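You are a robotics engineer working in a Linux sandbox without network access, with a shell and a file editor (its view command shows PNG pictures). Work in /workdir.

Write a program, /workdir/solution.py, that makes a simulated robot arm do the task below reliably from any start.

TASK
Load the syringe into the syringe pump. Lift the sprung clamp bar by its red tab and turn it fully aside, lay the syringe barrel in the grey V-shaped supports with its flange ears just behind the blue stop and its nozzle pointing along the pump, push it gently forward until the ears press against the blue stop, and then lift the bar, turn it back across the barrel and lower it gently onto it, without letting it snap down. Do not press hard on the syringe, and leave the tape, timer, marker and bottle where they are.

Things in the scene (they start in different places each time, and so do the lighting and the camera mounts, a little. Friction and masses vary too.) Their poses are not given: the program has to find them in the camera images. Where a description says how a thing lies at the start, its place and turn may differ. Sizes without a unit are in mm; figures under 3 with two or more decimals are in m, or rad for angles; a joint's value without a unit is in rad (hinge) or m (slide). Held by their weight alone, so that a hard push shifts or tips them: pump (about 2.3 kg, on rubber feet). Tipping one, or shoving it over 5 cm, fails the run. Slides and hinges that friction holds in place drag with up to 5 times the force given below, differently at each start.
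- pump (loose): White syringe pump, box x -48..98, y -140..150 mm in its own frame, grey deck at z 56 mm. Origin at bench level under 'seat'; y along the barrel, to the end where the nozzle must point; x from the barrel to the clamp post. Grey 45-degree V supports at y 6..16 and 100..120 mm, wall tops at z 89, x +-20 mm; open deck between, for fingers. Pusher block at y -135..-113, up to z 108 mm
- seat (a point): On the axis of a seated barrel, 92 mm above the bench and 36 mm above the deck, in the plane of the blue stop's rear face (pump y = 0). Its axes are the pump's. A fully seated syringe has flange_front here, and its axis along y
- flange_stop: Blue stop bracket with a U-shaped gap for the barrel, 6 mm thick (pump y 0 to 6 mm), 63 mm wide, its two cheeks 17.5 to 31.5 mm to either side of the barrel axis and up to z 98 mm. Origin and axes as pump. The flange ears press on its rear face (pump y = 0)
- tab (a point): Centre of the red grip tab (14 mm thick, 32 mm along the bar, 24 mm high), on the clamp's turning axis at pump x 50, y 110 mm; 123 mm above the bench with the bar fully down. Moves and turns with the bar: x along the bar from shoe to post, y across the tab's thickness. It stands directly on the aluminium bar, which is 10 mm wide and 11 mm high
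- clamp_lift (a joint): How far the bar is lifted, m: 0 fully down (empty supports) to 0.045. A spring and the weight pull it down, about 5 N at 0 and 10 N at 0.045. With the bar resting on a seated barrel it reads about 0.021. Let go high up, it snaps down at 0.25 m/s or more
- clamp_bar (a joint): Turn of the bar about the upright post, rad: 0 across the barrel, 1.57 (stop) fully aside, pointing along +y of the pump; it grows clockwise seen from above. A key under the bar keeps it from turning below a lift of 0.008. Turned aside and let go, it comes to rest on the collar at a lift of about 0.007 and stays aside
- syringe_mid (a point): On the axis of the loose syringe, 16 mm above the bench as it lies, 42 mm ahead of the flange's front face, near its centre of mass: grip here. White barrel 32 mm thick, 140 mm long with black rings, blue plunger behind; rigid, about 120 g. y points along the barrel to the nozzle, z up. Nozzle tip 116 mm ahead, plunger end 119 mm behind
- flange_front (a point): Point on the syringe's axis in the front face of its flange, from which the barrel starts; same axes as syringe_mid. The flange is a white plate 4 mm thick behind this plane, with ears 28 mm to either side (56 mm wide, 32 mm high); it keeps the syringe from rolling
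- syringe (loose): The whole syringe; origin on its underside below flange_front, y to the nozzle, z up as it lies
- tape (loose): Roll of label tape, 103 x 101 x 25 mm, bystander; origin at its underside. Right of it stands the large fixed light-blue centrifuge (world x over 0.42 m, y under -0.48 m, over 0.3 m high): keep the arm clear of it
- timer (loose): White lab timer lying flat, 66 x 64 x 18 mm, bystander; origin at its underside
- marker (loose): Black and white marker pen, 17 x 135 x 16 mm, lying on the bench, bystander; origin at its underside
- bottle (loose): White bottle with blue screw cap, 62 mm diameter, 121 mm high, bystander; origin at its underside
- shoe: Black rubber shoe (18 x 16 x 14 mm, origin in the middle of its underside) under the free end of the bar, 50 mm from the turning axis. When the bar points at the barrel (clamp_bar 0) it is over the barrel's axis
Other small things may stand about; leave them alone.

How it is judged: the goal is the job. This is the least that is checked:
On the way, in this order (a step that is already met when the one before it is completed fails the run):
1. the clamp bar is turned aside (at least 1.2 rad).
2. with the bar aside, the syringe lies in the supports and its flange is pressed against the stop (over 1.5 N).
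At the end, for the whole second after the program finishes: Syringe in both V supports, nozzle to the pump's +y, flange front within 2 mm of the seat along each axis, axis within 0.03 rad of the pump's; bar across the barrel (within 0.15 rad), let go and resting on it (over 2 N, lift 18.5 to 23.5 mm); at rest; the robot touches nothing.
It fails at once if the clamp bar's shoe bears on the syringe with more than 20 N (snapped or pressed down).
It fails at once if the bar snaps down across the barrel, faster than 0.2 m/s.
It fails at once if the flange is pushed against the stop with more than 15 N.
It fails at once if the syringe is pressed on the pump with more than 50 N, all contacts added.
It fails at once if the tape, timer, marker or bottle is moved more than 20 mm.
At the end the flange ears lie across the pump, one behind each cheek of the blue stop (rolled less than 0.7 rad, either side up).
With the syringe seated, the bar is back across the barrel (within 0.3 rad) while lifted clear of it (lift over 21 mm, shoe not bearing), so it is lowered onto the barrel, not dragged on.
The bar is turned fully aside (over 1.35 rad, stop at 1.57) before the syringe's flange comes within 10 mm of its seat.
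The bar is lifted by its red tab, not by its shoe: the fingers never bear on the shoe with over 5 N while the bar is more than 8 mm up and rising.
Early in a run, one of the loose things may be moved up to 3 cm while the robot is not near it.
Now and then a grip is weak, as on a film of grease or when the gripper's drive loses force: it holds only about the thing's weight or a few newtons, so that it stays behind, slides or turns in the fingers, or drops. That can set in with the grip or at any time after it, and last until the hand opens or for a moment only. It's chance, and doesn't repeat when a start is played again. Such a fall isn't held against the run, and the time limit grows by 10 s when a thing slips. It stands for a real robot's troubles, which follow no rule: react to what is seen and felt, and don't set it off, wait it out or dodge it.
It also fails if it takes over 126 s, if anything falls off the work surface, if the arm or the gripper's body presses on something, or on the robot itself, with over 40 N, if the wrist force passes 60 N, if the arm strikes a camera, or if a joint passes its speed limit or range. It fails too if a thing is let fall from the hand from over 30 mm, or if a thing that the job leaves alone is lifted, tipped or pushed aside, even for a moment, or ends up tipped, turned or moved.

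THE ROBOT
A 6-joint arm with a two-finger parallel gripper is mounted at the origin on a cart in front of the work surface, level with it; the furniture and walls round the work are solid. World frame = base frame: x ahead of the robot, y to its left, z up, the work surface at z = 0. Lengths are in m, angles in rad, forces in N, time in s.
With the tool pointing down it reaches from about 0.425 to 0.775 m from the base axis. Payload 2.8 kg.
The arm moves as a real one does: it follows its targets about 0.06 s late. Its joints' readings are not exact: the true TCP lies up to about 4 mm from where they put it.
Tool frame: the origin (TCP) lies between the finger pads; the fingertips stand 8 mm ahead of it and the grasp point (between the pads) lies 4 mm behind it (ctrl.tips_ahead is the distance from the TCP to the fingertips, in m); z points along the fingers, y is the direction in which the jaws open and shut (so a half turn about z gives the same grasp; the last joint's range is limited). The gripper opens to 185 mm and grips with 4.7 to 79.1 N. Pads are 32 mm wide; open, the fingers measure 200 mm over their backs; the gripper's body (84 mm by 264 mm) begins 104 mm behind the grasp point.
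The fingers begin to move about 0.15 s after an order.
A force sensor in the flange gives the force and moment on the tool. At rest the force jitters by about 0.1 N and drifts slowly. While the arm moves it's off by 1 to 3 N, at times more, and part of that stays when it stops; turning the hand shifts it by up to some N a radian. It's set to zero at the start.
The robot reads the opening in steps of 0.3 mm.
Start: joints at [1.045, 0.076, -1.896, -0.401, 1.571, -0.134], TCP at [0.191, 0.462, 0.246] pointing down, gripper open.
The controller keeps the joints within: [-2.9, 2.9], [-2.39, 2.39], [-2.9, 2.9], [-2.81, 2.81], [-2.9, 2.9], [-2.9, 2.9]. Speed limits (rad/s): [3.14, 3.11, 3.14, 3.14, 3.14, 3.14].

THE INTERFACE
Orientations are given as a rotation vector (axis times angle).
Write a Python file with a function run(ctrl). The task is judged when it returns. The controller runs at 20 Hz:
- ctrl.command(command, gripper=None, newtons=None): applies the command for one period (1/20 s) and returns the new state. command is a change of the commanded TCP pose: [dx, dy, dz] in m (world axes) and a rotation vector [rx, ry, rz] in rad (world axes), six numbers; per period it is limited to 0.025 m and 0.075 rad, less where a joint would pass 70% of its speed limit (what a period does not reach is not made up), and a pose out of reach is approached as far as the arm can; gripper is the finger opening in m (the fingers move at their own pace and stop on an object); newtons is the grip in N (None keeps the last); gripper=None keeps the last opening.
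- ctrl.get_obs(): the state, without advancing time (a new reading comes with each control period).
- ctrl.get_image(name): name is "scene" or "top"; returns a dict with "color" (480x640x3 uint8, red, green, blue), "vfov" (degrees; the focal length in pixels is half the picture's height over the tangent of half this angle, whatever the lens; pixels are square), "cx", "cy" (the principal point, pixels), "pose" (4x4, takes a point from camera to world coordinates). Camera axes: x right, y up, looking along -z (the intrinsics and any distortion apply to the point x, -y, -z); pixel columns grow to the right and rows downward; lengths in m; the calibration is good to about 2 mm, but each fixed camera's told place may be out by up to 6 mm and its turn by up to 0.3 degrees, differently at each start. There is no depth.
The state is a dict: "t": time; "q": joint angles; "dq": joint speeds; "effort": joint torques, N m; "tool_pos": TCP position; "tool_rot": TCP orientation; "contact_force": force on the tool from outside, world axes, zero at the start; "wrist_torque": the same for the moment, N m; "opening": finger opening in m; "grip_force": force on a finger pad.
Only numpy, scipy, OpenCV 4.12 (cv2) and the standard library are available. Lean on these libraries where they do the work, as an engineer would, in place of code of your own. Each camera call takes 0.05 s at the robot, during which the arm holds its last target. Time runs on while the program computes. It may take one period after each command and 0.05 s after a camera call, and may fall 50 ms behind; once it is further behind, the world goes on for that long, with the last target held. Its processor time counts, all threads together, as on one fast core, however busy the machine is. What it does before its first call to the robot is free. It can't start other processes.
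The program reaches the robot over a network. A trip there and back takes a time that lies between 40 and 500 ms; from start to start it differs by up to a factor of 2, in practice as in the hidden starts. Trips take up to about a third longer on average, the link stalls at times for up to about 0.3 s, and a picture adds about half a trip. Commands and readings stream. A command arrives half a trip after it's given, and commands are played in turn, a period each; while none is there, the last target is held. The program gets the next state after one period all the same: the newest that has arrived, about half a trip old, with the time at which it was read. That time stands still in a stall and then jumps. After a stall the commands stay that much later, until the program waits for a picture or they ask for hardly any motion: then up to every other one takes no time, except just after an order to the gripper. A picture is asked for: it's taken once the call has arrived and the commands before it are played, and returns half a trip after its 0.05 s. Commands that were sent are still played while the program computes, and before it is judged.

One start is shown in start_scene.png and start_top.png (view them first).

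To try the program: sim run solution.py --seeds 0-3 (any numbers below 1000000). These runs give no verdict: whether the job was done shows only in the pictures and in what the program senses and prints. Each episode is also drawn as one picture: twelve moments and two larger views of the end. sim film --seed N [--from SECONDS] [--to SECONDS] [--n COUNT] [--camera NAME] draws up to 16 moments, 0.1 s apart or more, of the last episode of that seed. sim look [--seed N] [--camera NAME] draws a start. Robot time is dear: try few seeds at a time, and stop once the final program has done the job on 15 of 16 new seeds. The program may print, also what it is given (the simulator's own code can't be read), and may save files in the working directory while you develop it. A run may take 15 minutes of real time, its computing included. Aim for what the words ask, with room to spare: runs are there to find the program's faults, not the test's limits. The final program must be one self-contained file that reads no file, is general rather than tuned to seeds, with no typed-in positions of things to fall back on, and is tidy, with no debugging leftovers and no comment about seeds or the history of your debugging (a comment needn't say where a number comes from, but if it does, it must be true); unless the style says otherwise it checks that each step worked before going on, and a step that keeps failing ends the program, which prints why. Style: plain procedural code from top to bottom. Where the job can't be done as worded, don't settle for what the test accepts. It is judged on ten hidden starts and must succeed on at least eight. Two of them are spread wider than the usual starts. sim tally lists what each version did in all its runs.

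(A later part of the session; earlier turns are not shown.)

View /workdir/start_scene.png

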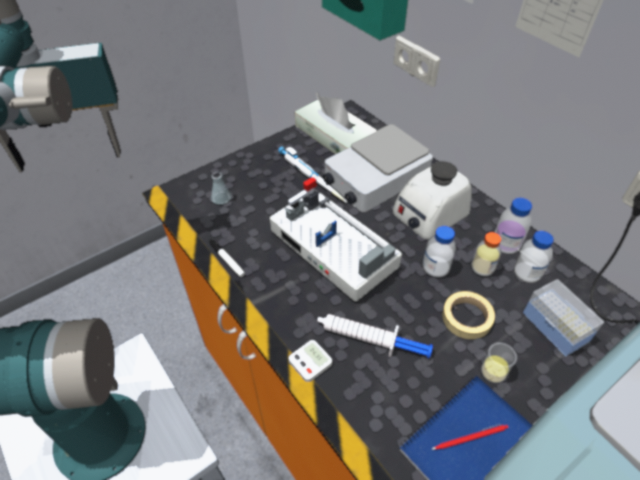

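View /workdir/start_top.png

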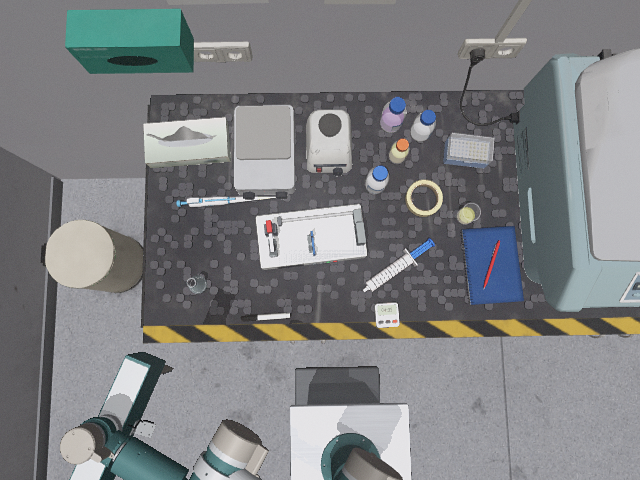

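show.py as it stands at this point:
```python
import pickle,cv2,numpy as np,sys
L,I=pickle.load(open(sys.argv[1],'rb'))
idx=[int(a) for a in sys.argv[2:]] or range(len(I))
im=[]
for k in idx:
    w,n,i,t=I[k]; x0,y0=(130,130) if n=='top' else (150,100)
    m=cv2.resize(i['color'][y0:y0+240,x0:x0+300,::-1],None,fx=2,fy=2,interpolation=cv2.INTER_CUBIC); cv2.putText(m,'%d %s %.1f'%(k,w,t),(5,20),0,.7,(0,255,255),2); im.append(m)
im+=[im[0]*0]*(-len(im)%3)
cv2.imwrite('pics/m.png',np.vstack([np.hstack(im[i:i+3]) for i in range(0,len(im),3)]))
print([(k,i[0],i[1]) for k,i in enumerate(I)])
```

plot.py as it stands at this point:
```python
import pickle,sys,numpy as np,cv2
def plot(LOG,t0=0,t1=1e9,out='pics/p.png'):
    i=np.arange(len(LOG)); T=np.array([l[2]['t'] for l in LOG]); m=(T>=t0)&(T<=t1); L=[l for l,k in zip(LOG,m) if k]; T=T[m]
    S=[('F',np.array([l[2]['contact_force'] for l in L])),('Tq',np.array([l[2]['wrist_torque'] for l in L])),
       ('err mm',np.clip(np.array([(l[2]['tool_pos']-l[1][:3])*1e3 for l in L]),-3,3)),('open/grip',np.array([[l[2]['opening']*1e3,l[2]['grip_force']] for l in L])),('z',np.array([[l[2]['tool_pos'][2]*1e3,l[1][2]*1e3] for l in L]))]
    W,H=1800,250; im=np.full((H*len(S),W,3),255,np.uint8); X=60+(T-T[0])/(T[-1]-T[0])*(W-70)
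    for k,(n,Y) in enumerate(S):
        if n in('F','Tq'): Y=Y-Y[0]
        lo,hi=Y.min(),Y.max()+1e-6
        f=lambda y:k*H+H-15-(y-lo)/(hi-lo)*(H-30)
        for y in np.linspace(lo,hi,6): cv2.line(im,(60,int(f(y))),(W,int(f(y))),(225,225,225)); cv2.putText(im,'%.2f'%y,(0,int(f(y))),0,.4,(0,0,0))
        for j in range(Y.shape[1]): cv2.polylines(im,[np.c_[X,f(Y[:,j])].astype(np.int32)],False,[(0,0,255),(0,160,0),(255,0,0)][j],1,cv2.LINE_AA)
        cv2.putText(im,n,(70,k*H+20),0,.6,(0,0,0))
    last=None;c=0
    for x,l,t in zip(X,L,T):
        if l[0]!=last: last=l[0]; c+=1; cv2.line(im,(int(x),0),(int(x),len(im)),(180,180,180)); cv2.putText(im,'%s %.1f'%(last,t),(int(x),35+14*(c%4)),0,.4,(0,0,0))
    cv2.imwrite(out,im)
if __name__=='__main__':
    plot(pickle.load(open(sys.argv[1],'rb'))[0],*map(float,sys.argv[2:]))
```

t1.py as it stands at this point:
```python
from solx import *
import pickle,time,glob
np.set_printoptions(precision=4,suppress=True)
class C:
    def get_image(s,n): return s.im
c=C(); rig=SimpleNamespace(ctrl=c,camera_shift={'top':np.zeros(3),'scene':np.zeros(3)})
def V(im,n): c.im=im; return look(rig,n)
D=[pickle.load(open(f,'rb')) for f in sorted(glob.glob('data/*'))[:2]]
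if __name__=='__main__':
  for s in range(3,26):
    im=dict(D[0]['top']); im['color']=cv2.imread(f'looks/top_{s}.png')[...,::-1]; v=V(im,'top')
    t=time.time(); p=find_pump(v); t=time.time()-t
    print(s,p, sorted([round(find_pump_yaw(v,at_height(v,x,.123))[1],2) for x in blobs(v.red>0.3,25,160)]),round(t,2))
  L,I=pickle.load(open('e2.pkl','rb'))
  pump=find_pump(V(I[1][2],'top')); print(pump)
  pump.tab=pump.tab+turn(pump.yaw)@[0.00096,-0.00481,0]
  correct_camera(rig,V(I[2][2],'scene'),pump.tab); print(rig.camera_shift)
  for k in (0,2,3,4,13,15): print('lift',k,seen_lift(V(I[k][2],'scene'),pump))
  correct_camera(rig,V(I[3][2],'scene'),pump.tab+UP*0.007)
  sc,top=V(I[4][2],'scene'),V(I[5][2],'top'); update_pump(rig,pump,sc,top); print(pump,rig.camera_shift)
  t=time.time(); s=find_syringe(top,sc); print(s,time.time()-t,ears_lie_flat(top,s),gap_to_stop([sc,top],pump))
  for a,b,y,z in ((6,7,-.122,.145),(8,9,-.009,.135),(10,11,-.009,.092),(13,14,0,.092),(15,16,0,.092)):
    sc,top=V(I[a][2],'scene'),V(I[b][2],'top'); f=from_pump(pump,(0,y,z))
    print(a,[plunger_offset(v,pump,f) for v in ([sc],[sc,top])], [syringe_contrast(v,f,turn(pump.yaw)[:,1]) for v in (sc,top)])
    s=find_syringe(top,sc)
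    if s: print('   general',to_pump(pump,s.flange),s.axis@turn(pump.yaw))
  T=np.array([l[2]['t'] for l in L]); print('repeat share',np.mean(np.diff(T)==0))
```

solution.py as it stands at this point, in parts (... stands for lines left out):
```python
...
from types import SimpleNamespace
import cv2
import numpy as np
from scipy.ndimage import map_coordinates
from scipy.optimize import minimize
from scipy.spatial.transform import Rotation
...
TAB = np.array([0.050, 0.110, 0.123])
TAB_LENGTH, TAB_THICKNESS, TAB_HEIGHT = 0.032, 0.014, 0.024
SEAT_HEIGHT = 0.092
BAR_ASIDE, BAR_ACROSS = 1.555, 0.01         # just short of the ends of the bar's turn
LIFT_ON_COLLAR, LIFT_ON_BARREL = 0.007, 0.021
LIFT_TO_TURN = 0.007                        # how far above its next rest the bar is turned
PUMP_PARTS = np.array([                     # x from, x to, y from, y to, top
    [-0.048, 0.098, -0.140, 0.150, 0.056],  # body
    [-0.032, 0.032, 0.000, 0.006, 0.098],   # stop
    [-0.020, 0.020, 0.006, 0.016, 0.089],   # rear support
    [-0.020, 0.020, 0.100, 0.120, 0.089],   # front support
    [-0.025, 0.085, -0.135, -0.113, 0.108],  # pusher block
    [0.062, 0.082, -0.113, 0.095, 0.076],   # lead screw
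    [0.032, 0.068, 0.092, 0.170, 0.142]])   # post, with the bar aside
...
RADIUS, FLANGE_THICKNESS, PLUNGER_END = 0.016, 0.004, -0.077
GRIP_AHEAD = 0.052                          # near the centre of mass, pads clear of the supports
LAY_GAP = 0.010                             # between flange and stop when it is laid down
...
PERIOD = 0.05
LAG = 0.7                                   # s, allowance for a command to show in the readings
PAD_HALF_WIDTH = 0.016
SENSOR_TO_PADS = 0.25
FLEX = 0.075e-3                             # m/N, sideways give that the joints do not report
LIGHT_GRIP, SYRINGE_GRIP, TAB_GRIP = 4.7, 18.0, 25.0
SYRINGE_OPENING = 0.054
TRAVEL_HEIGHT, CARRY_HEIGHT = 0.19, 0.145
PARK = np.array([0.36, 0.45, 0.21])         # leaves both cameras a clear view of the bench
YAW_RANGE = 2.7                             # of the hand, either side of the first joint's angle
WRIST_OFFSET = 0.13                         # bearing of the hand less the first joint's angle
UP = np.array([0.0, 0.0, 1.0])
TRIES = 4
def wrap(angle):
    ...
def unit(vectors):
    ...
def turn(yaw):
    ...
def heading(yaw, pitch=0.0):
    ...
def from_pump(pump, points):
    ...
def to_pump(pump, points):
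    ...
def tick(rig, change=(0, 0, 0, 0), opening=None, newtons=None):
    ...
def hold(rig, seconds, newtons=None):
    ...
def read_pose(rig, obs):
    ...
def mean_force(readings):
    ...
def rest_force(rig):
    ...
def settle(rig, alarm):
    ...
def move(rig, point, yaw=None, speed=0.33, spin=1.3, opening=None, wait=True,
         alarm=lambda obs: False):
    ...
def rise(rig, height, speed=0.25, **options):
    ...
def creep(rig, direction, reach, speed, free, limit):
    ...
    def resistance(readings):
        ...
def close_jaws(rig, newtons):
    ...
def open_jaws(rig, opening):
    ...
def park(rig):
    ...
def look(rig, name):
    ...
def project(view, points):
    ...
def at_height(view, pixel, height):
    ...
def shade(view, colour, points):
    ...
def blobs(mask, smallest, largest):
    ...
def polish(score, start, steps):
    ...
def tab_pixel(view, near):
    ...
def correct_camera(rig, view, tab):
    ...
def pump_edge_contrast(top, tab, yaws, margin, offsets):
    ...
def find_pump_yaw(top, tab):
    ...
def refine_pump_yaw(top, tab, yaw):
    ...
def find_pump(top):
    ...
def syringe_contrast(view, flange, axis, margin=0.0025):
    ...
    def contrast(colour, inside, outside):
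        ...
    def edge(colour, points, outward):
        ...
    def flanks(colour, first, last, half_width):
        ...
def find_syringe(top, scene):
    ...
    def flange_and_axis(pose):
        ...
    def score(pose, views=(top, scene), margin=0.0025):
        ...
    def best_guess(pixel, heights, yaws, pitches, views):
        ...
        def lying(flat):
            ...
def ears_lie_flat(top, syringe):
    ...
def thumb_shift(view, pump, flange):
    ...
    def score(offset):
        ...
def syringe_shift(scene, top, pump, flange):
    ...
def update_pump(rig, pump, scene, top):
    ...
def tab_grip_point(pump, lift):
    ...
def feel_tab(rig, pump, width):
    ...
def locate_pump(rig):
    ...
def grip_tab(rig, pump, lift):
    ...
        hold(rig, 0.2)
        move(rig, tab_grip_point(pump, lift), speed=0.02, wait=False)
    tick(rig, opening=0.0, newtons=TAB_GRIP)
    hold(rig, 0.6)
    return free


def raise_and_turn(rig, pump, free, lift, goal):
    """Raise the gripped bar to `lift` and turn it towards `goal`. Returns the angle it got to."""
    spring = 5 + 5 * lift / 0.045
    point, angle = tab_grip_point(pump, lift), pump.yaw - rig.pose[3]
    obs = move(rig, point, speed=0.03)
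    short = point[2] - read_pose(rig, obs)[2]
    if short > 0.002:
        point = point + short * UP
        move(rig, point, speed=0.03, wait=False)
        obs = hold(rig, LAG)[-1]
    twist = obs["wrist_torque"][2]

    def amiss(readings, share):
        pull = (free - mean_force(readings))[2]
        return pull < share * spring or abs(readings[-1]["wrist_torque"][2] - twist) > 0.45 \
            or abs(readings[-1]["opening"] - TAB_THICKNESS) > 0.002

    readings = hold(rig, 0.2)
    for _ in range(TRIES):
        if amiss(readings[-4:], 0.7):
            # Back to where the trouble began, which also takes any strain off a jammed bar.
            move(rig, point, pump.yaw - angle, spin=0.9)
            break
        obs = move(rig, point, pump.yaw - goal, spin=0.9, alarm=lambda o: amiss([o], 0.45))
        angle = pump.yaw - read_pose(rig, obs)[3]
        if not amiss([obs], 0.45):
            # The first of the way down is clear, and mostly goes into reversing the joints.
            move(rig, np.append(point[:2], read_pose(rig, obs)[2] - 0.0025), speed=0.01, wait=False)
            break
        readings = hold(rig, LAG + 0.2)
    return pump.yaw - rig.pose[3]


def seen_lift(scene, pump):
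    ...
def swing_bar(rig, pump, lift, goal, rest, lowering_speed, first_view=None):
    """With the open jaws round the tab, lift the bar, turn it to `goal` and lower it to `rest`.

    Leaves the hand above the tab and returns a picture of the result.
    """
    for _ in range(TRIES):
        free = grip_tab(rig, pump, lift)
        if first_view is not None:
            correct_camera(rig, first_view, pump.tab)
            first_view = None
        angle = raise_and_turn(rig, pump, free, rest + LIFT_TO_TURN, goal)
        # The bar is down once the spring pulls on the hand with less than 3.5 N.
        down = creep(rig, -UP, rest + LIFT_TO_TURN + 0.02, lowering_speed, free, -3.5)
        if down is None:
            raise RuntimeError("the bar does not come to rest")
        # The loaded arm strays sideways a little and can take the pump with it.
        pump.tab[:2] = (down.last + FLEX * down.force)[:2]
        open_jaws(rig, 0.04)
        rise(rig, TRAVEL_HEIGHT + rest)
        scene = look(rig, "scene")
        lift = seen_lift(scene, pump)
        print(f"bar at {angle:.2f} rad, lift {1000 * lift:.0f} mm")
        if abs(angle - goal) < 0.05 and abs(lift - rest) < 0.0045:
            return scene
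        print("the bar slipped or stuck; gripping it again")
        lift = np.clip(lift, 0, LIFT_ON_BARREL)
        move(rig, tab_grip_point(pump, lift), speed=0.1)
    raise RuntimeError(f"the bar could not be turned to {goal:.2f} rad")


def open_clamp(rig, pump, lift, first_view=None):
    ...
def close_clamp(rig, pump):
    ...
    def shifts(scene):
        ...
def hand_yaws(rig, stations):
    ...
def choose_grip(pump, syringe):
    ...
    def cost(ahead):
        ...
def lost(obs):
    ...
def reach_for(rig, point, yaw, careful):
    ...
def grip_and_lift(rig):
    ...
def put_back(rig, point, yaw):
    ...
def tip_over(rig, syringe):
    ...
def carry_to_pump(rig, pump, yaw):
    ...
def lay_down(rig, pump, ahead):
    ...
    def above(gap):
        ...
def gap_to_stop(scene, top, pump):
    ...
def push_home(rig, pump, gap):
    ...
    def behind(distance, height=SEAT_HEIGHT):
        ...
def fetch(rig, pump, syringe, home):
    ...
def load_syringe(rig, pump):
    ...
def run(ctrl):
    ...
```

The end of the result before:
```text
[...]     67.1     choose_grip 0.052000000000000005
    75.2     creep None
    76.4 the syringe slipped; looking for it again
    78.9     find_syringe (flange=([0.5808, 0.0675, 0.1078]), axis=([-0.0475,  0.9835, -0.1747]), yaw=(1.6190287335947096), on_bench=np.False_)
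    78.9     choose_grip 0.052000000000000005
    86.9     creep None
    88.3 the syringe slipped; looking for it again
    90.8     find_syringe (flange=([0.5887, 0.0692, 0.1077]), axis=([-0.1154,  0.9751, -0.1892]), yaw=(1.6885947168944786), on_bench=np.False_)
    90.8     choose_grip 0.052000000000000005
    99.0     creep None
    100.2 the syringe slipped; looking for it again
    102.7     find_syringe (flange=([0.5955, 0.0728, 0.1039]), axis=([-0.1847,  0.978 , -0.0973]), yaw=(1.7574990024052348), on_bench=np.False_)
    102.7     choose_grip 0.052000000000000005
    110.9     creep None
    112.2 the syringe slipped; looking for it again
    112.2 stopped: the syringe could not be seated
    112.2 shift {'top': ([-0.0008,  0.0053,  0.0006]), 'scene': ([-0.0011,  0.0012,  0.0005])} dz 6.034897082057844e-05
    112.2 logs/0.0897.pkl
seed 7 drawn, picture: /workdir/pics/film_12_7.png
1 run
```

```bash
cd /workdir; python3 show.py logs/0.0897.pkl 5 6 7 8 9 10 11 12 13 14 15 16; python3 plot.py logs/0.0897.pkl 15 68
```

View /workdir/pics/m.png

View /workdir/pics/p.png

```text
[(0, 'locate_pump', 'scene'), (1, 'locate_pump', 'top'), (2, 'locate_pump', 'scene'), (3, 'locate_pump', 'scene'), (4, 'locate_pump', 'top'), (5, 'locate_pump', 'scene'), (6, 'swing_bar', 'scene'), (7, 'swing_bar', 'scene'), (8, 'load_syringe', 'scene'), (9, 'load_syringe', 'top'), (10, 'carry_to_pump', 'scene'), (11, 'carry_to_pump', 'top'), (12, 'load_syringe', 'scene'), (13, 'load_syringe', 'top'), (14, 'load_syringe', 'scene'), (15, 'load_syringe', 'top'), (16, 'load_syringe', 'scene'), (17, 'load_syringe', 'top'), (18, 'load_syringe', 'scene'), (19, 'load_syringe', 'top'), (20, 'load_syringe', 'scene'), (21, 'load_syringe', 'top')]
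```

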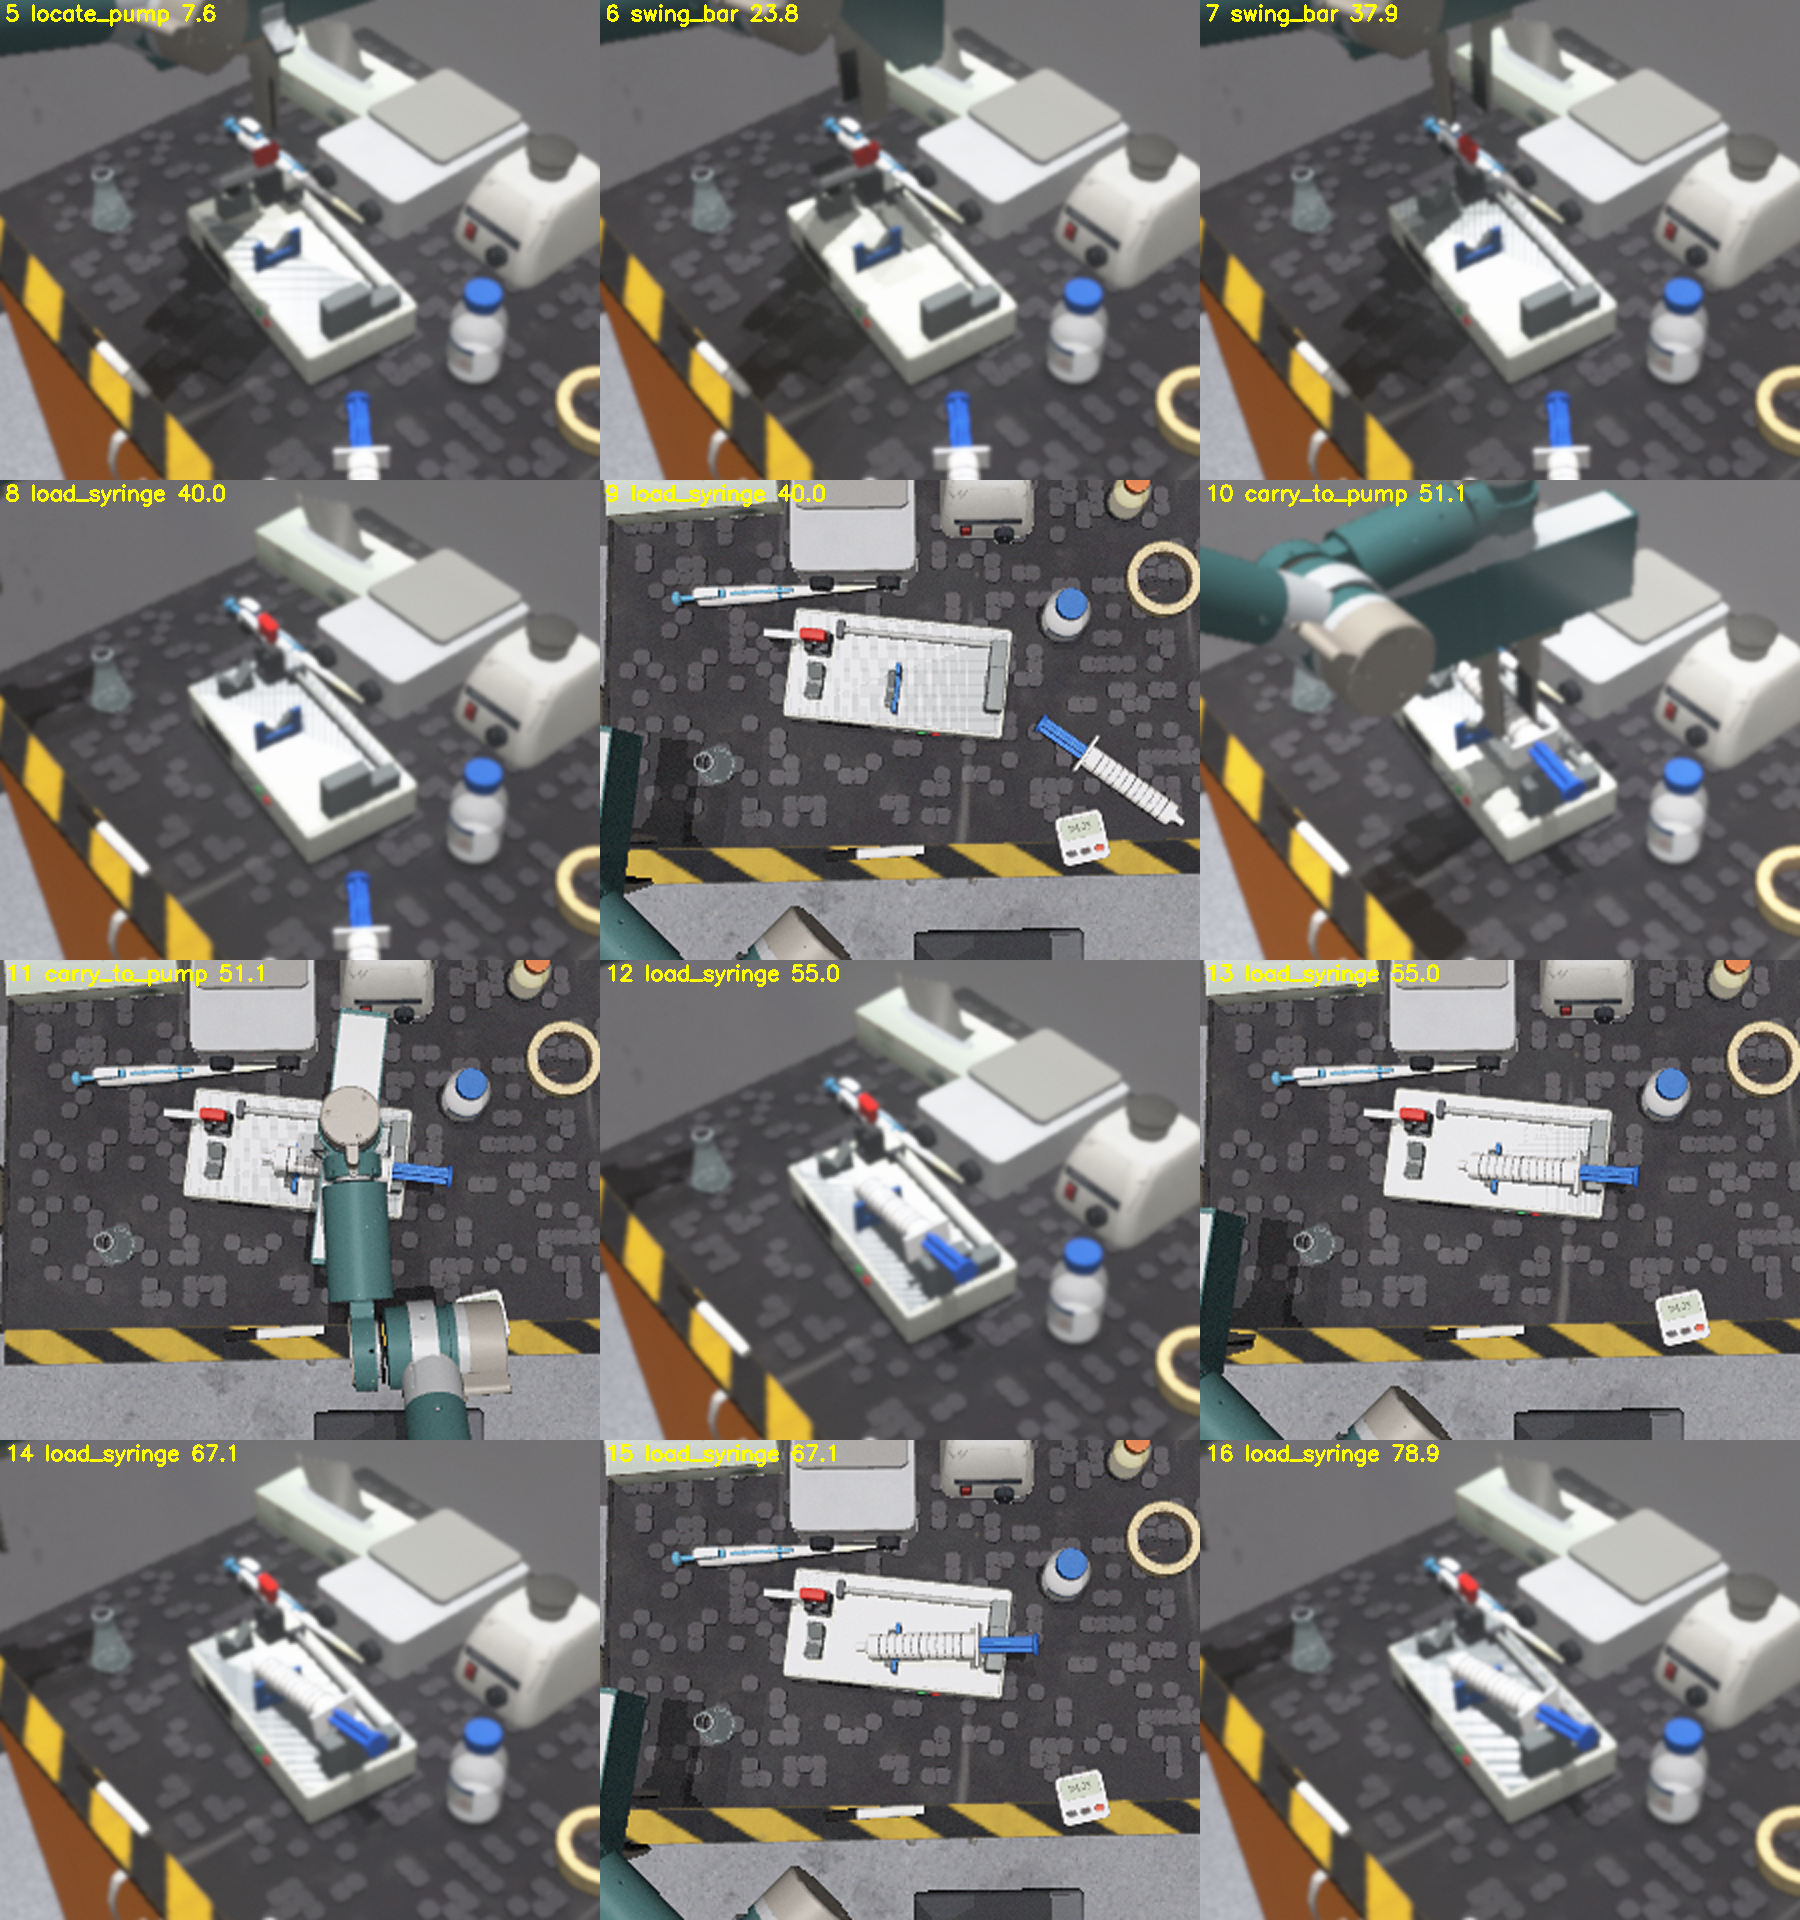

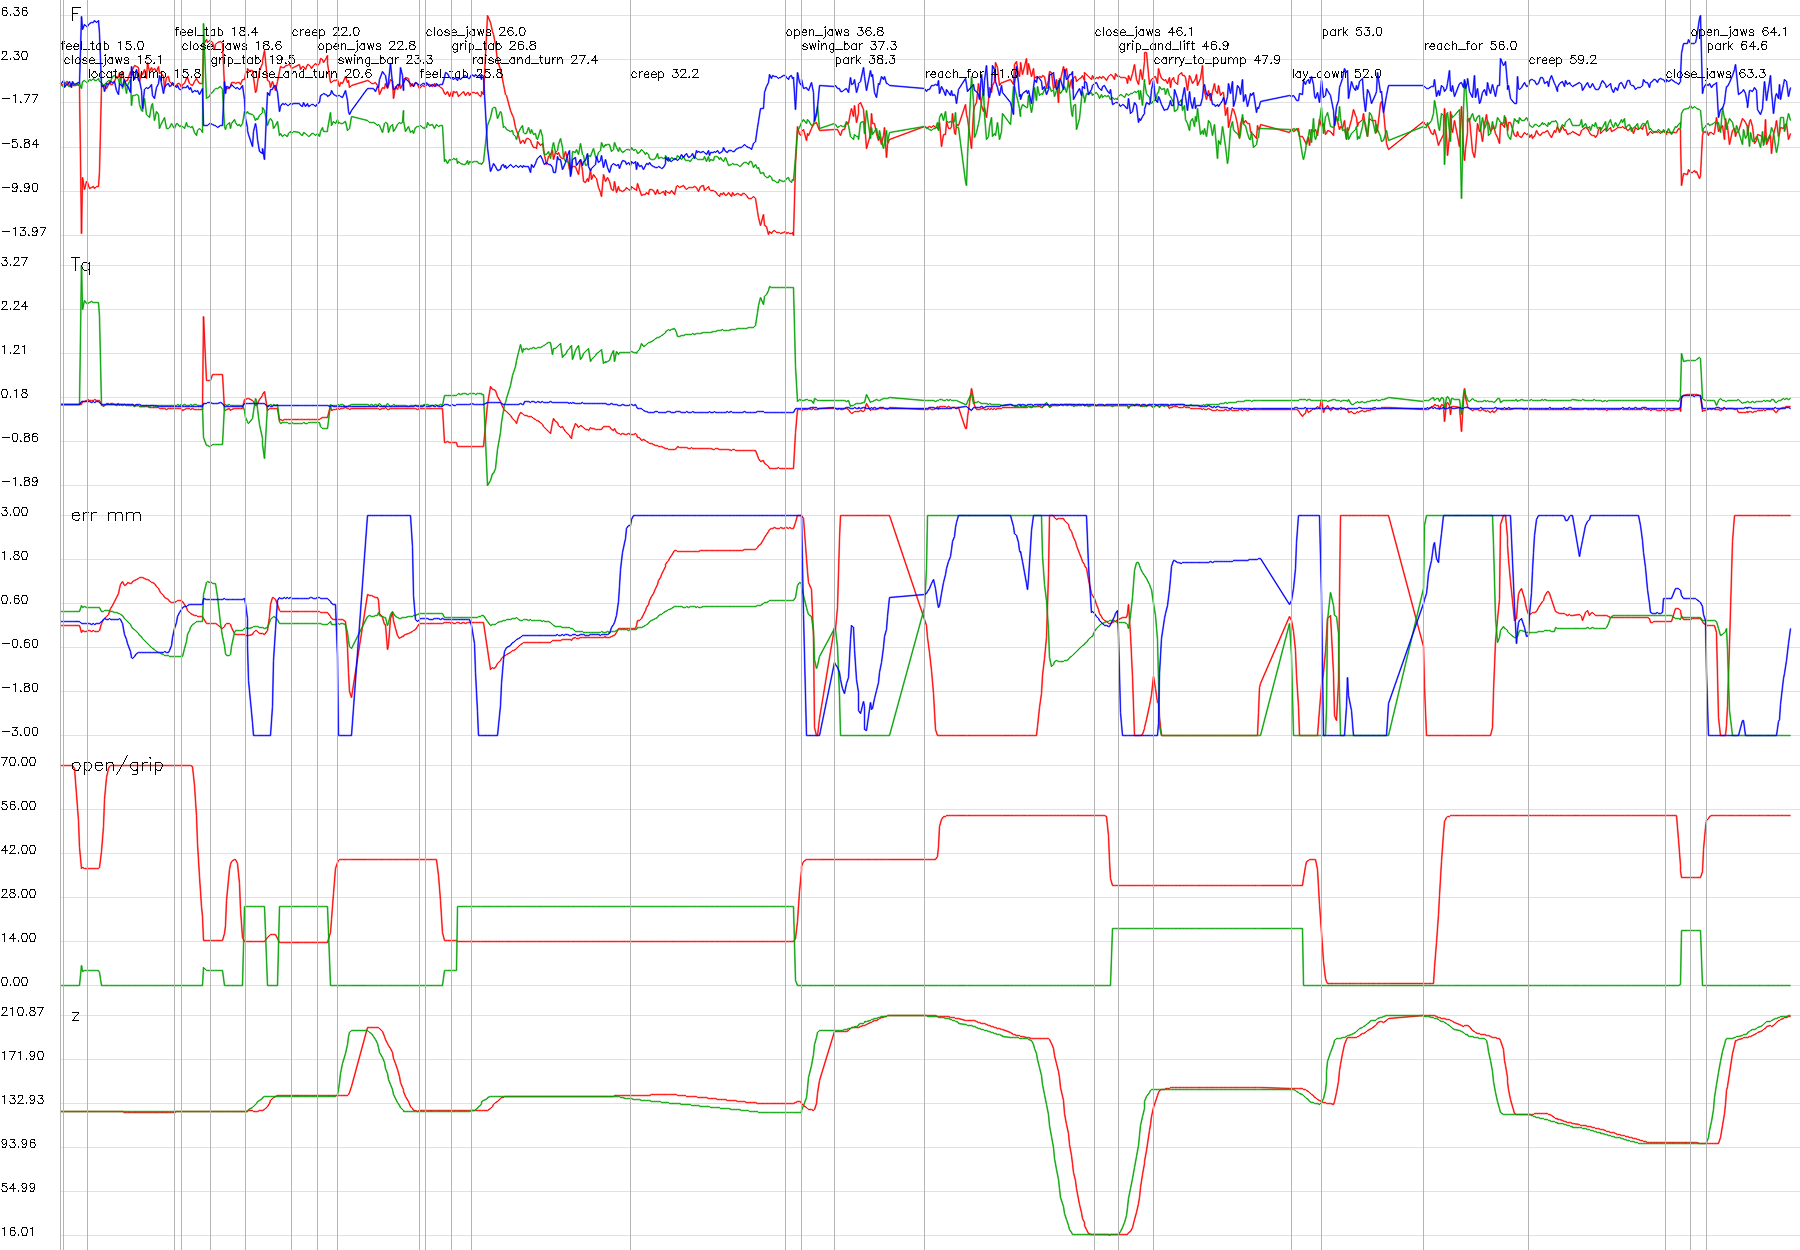

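```bash
cd /workdir; sed -i 's/from solx import/from solution import/' t1.py; cat > t8.py <<'E'
from t1 import *
def cen(im,near,gam,mode):
    c=(im['color'].astype(np.float32)/255)**gam; v=V(im,'scene'); p=tab_pixel(v,near); x,y=np.round(p).astype(int)
    w=c[y-12:y+13,x-12:x+13]; e=w[...,0]-(w[...,1]+w[...,2])/2
    core=v.red[y-12:y+13,x-12:x+13]>0.3
    lev=np.percentile(e[core],mode); a=np.clip((e/lev-0.25)/0.5,0,1)*cv2.dilate(core.astype(np.uint8),np.ones((5,5)))
    Y,X=np.mgrid[-12:13,-12:13]; return np.array([x+(a*X).sum()/a.sum(),y+(a*Y).sum()/a.sum()])
for f in sorted(glob.glob('logs/*')):
    L,I=pickle.load(open(f,'rb')); k=[i for i,x in enumerate(I) if x[0]=='load_syringe'][0]
    rig.camera_shift={'top':np.zeros(3),'scene':np.zeros(3)}
    tab=find_pump(V([x for x in I[:k] if x[1]=='top'][-1][2],'top')).tab+UP*.007
    a,b=I[k-1][2],I[k][2]
    print(f,'now',tab_pixel(V(a,'scene'),tab)-tab_pixel(V(b,'scene'),tab),*[f'g{g}/{m} {np.round(cen(a,tab,g,m)-cen(b,tab,g,m),2)}' for g in (1,2.2) for m in (25,50)])
    # top camera: first picture against touch, then survey
    touch=[l for l in L if l[0]=='raise_and_turn'][0][1][:3].copy(); touch[2]=.123
    e=[l for l in L if l[0]=='open_jaws' and l[2]['t']<I[k][3]][-1]; i=[j for j,l in enumerate(L) if l is e][0]
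    while L[i][0]=='open_jaws': i-=1
    end=L[i][2]['tool_pos']+FLEX*mean_force([L[i][2]]); end[2]=.130
    t2=V(I[k+1][2],'top'); print('    top: first-touch',(tab-touch)[:2]*1e3,'survey-touch',(at_height(t2,tab_pixel(t2,tab),.13)-end)[:2]*1e3)
E
python3 t8.py
```

```text
logs/0.0897.pkl now [0.0087 1.2099] g1/25 [-0.06  1.02] g1/50 [-0.04  1.6 ] g2.2/25 [0.12 1.13] g2.2/50 [0.23 2.74]
    top: first-touch [ 3.3157 -1.8241] survey-touch [ 3.3607 -1.5404]
logs/0.0990.pkl now [0. 0.] g1/25 [0.01 0.02] g1/50 [0.   0.01] g2.2/25 [-0.01  0.01] g2.2/50 [ 0.01 -0.02]
    top: first-touch [ 7.287  -0.0556] survey-touch [ 8.0851 -0.3501]
logs/0.1085.pkl now [-0.2316  0.7685] g1/25 [-0.07  0.73] g1/50 [-0.01  0.88] g2.2/25 [0.08 0.87] g2.2/50 [0.18 1.46]
    top: first-touch [ 2.13   -4.2465] survey-touch [ 1.989  -5.6763]
logs/0.1106.pkl now [0.0683 0.2524] g1/25 [0.13 0.45] g1/50 [0.2  0.53] g2.2/25 [0.27 0.42] g2.2/50 [0.58 1.28]
    top: first-touch [ 2.3339 -1.9119] survey-touch [ 2.4694 -2.7507]
logs/0.1150.pkl now [-0.0271  0.5902] g1/25 [-0.08  0.47] g1/50 [-0.03  0.72] g2.2/25 [-0.07  0.43] g2.2/50 [0.1 1.5]
    top: first-touch [-0.6769 -1.519 ] survey-touch [-1.9296 -1.2429]
logs/0.1214.pkl now [0.0071 0.4861] g1/25 [0.02 0.5 ] g1/50 [0.03 0.59] g2.2/25 [-0.01  0.51] g2.2/50 [0.12 1.17]
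    top: first-touch [ 2.1255 -2.6161] survey-touch [ 2.8772 -2.6737]
```

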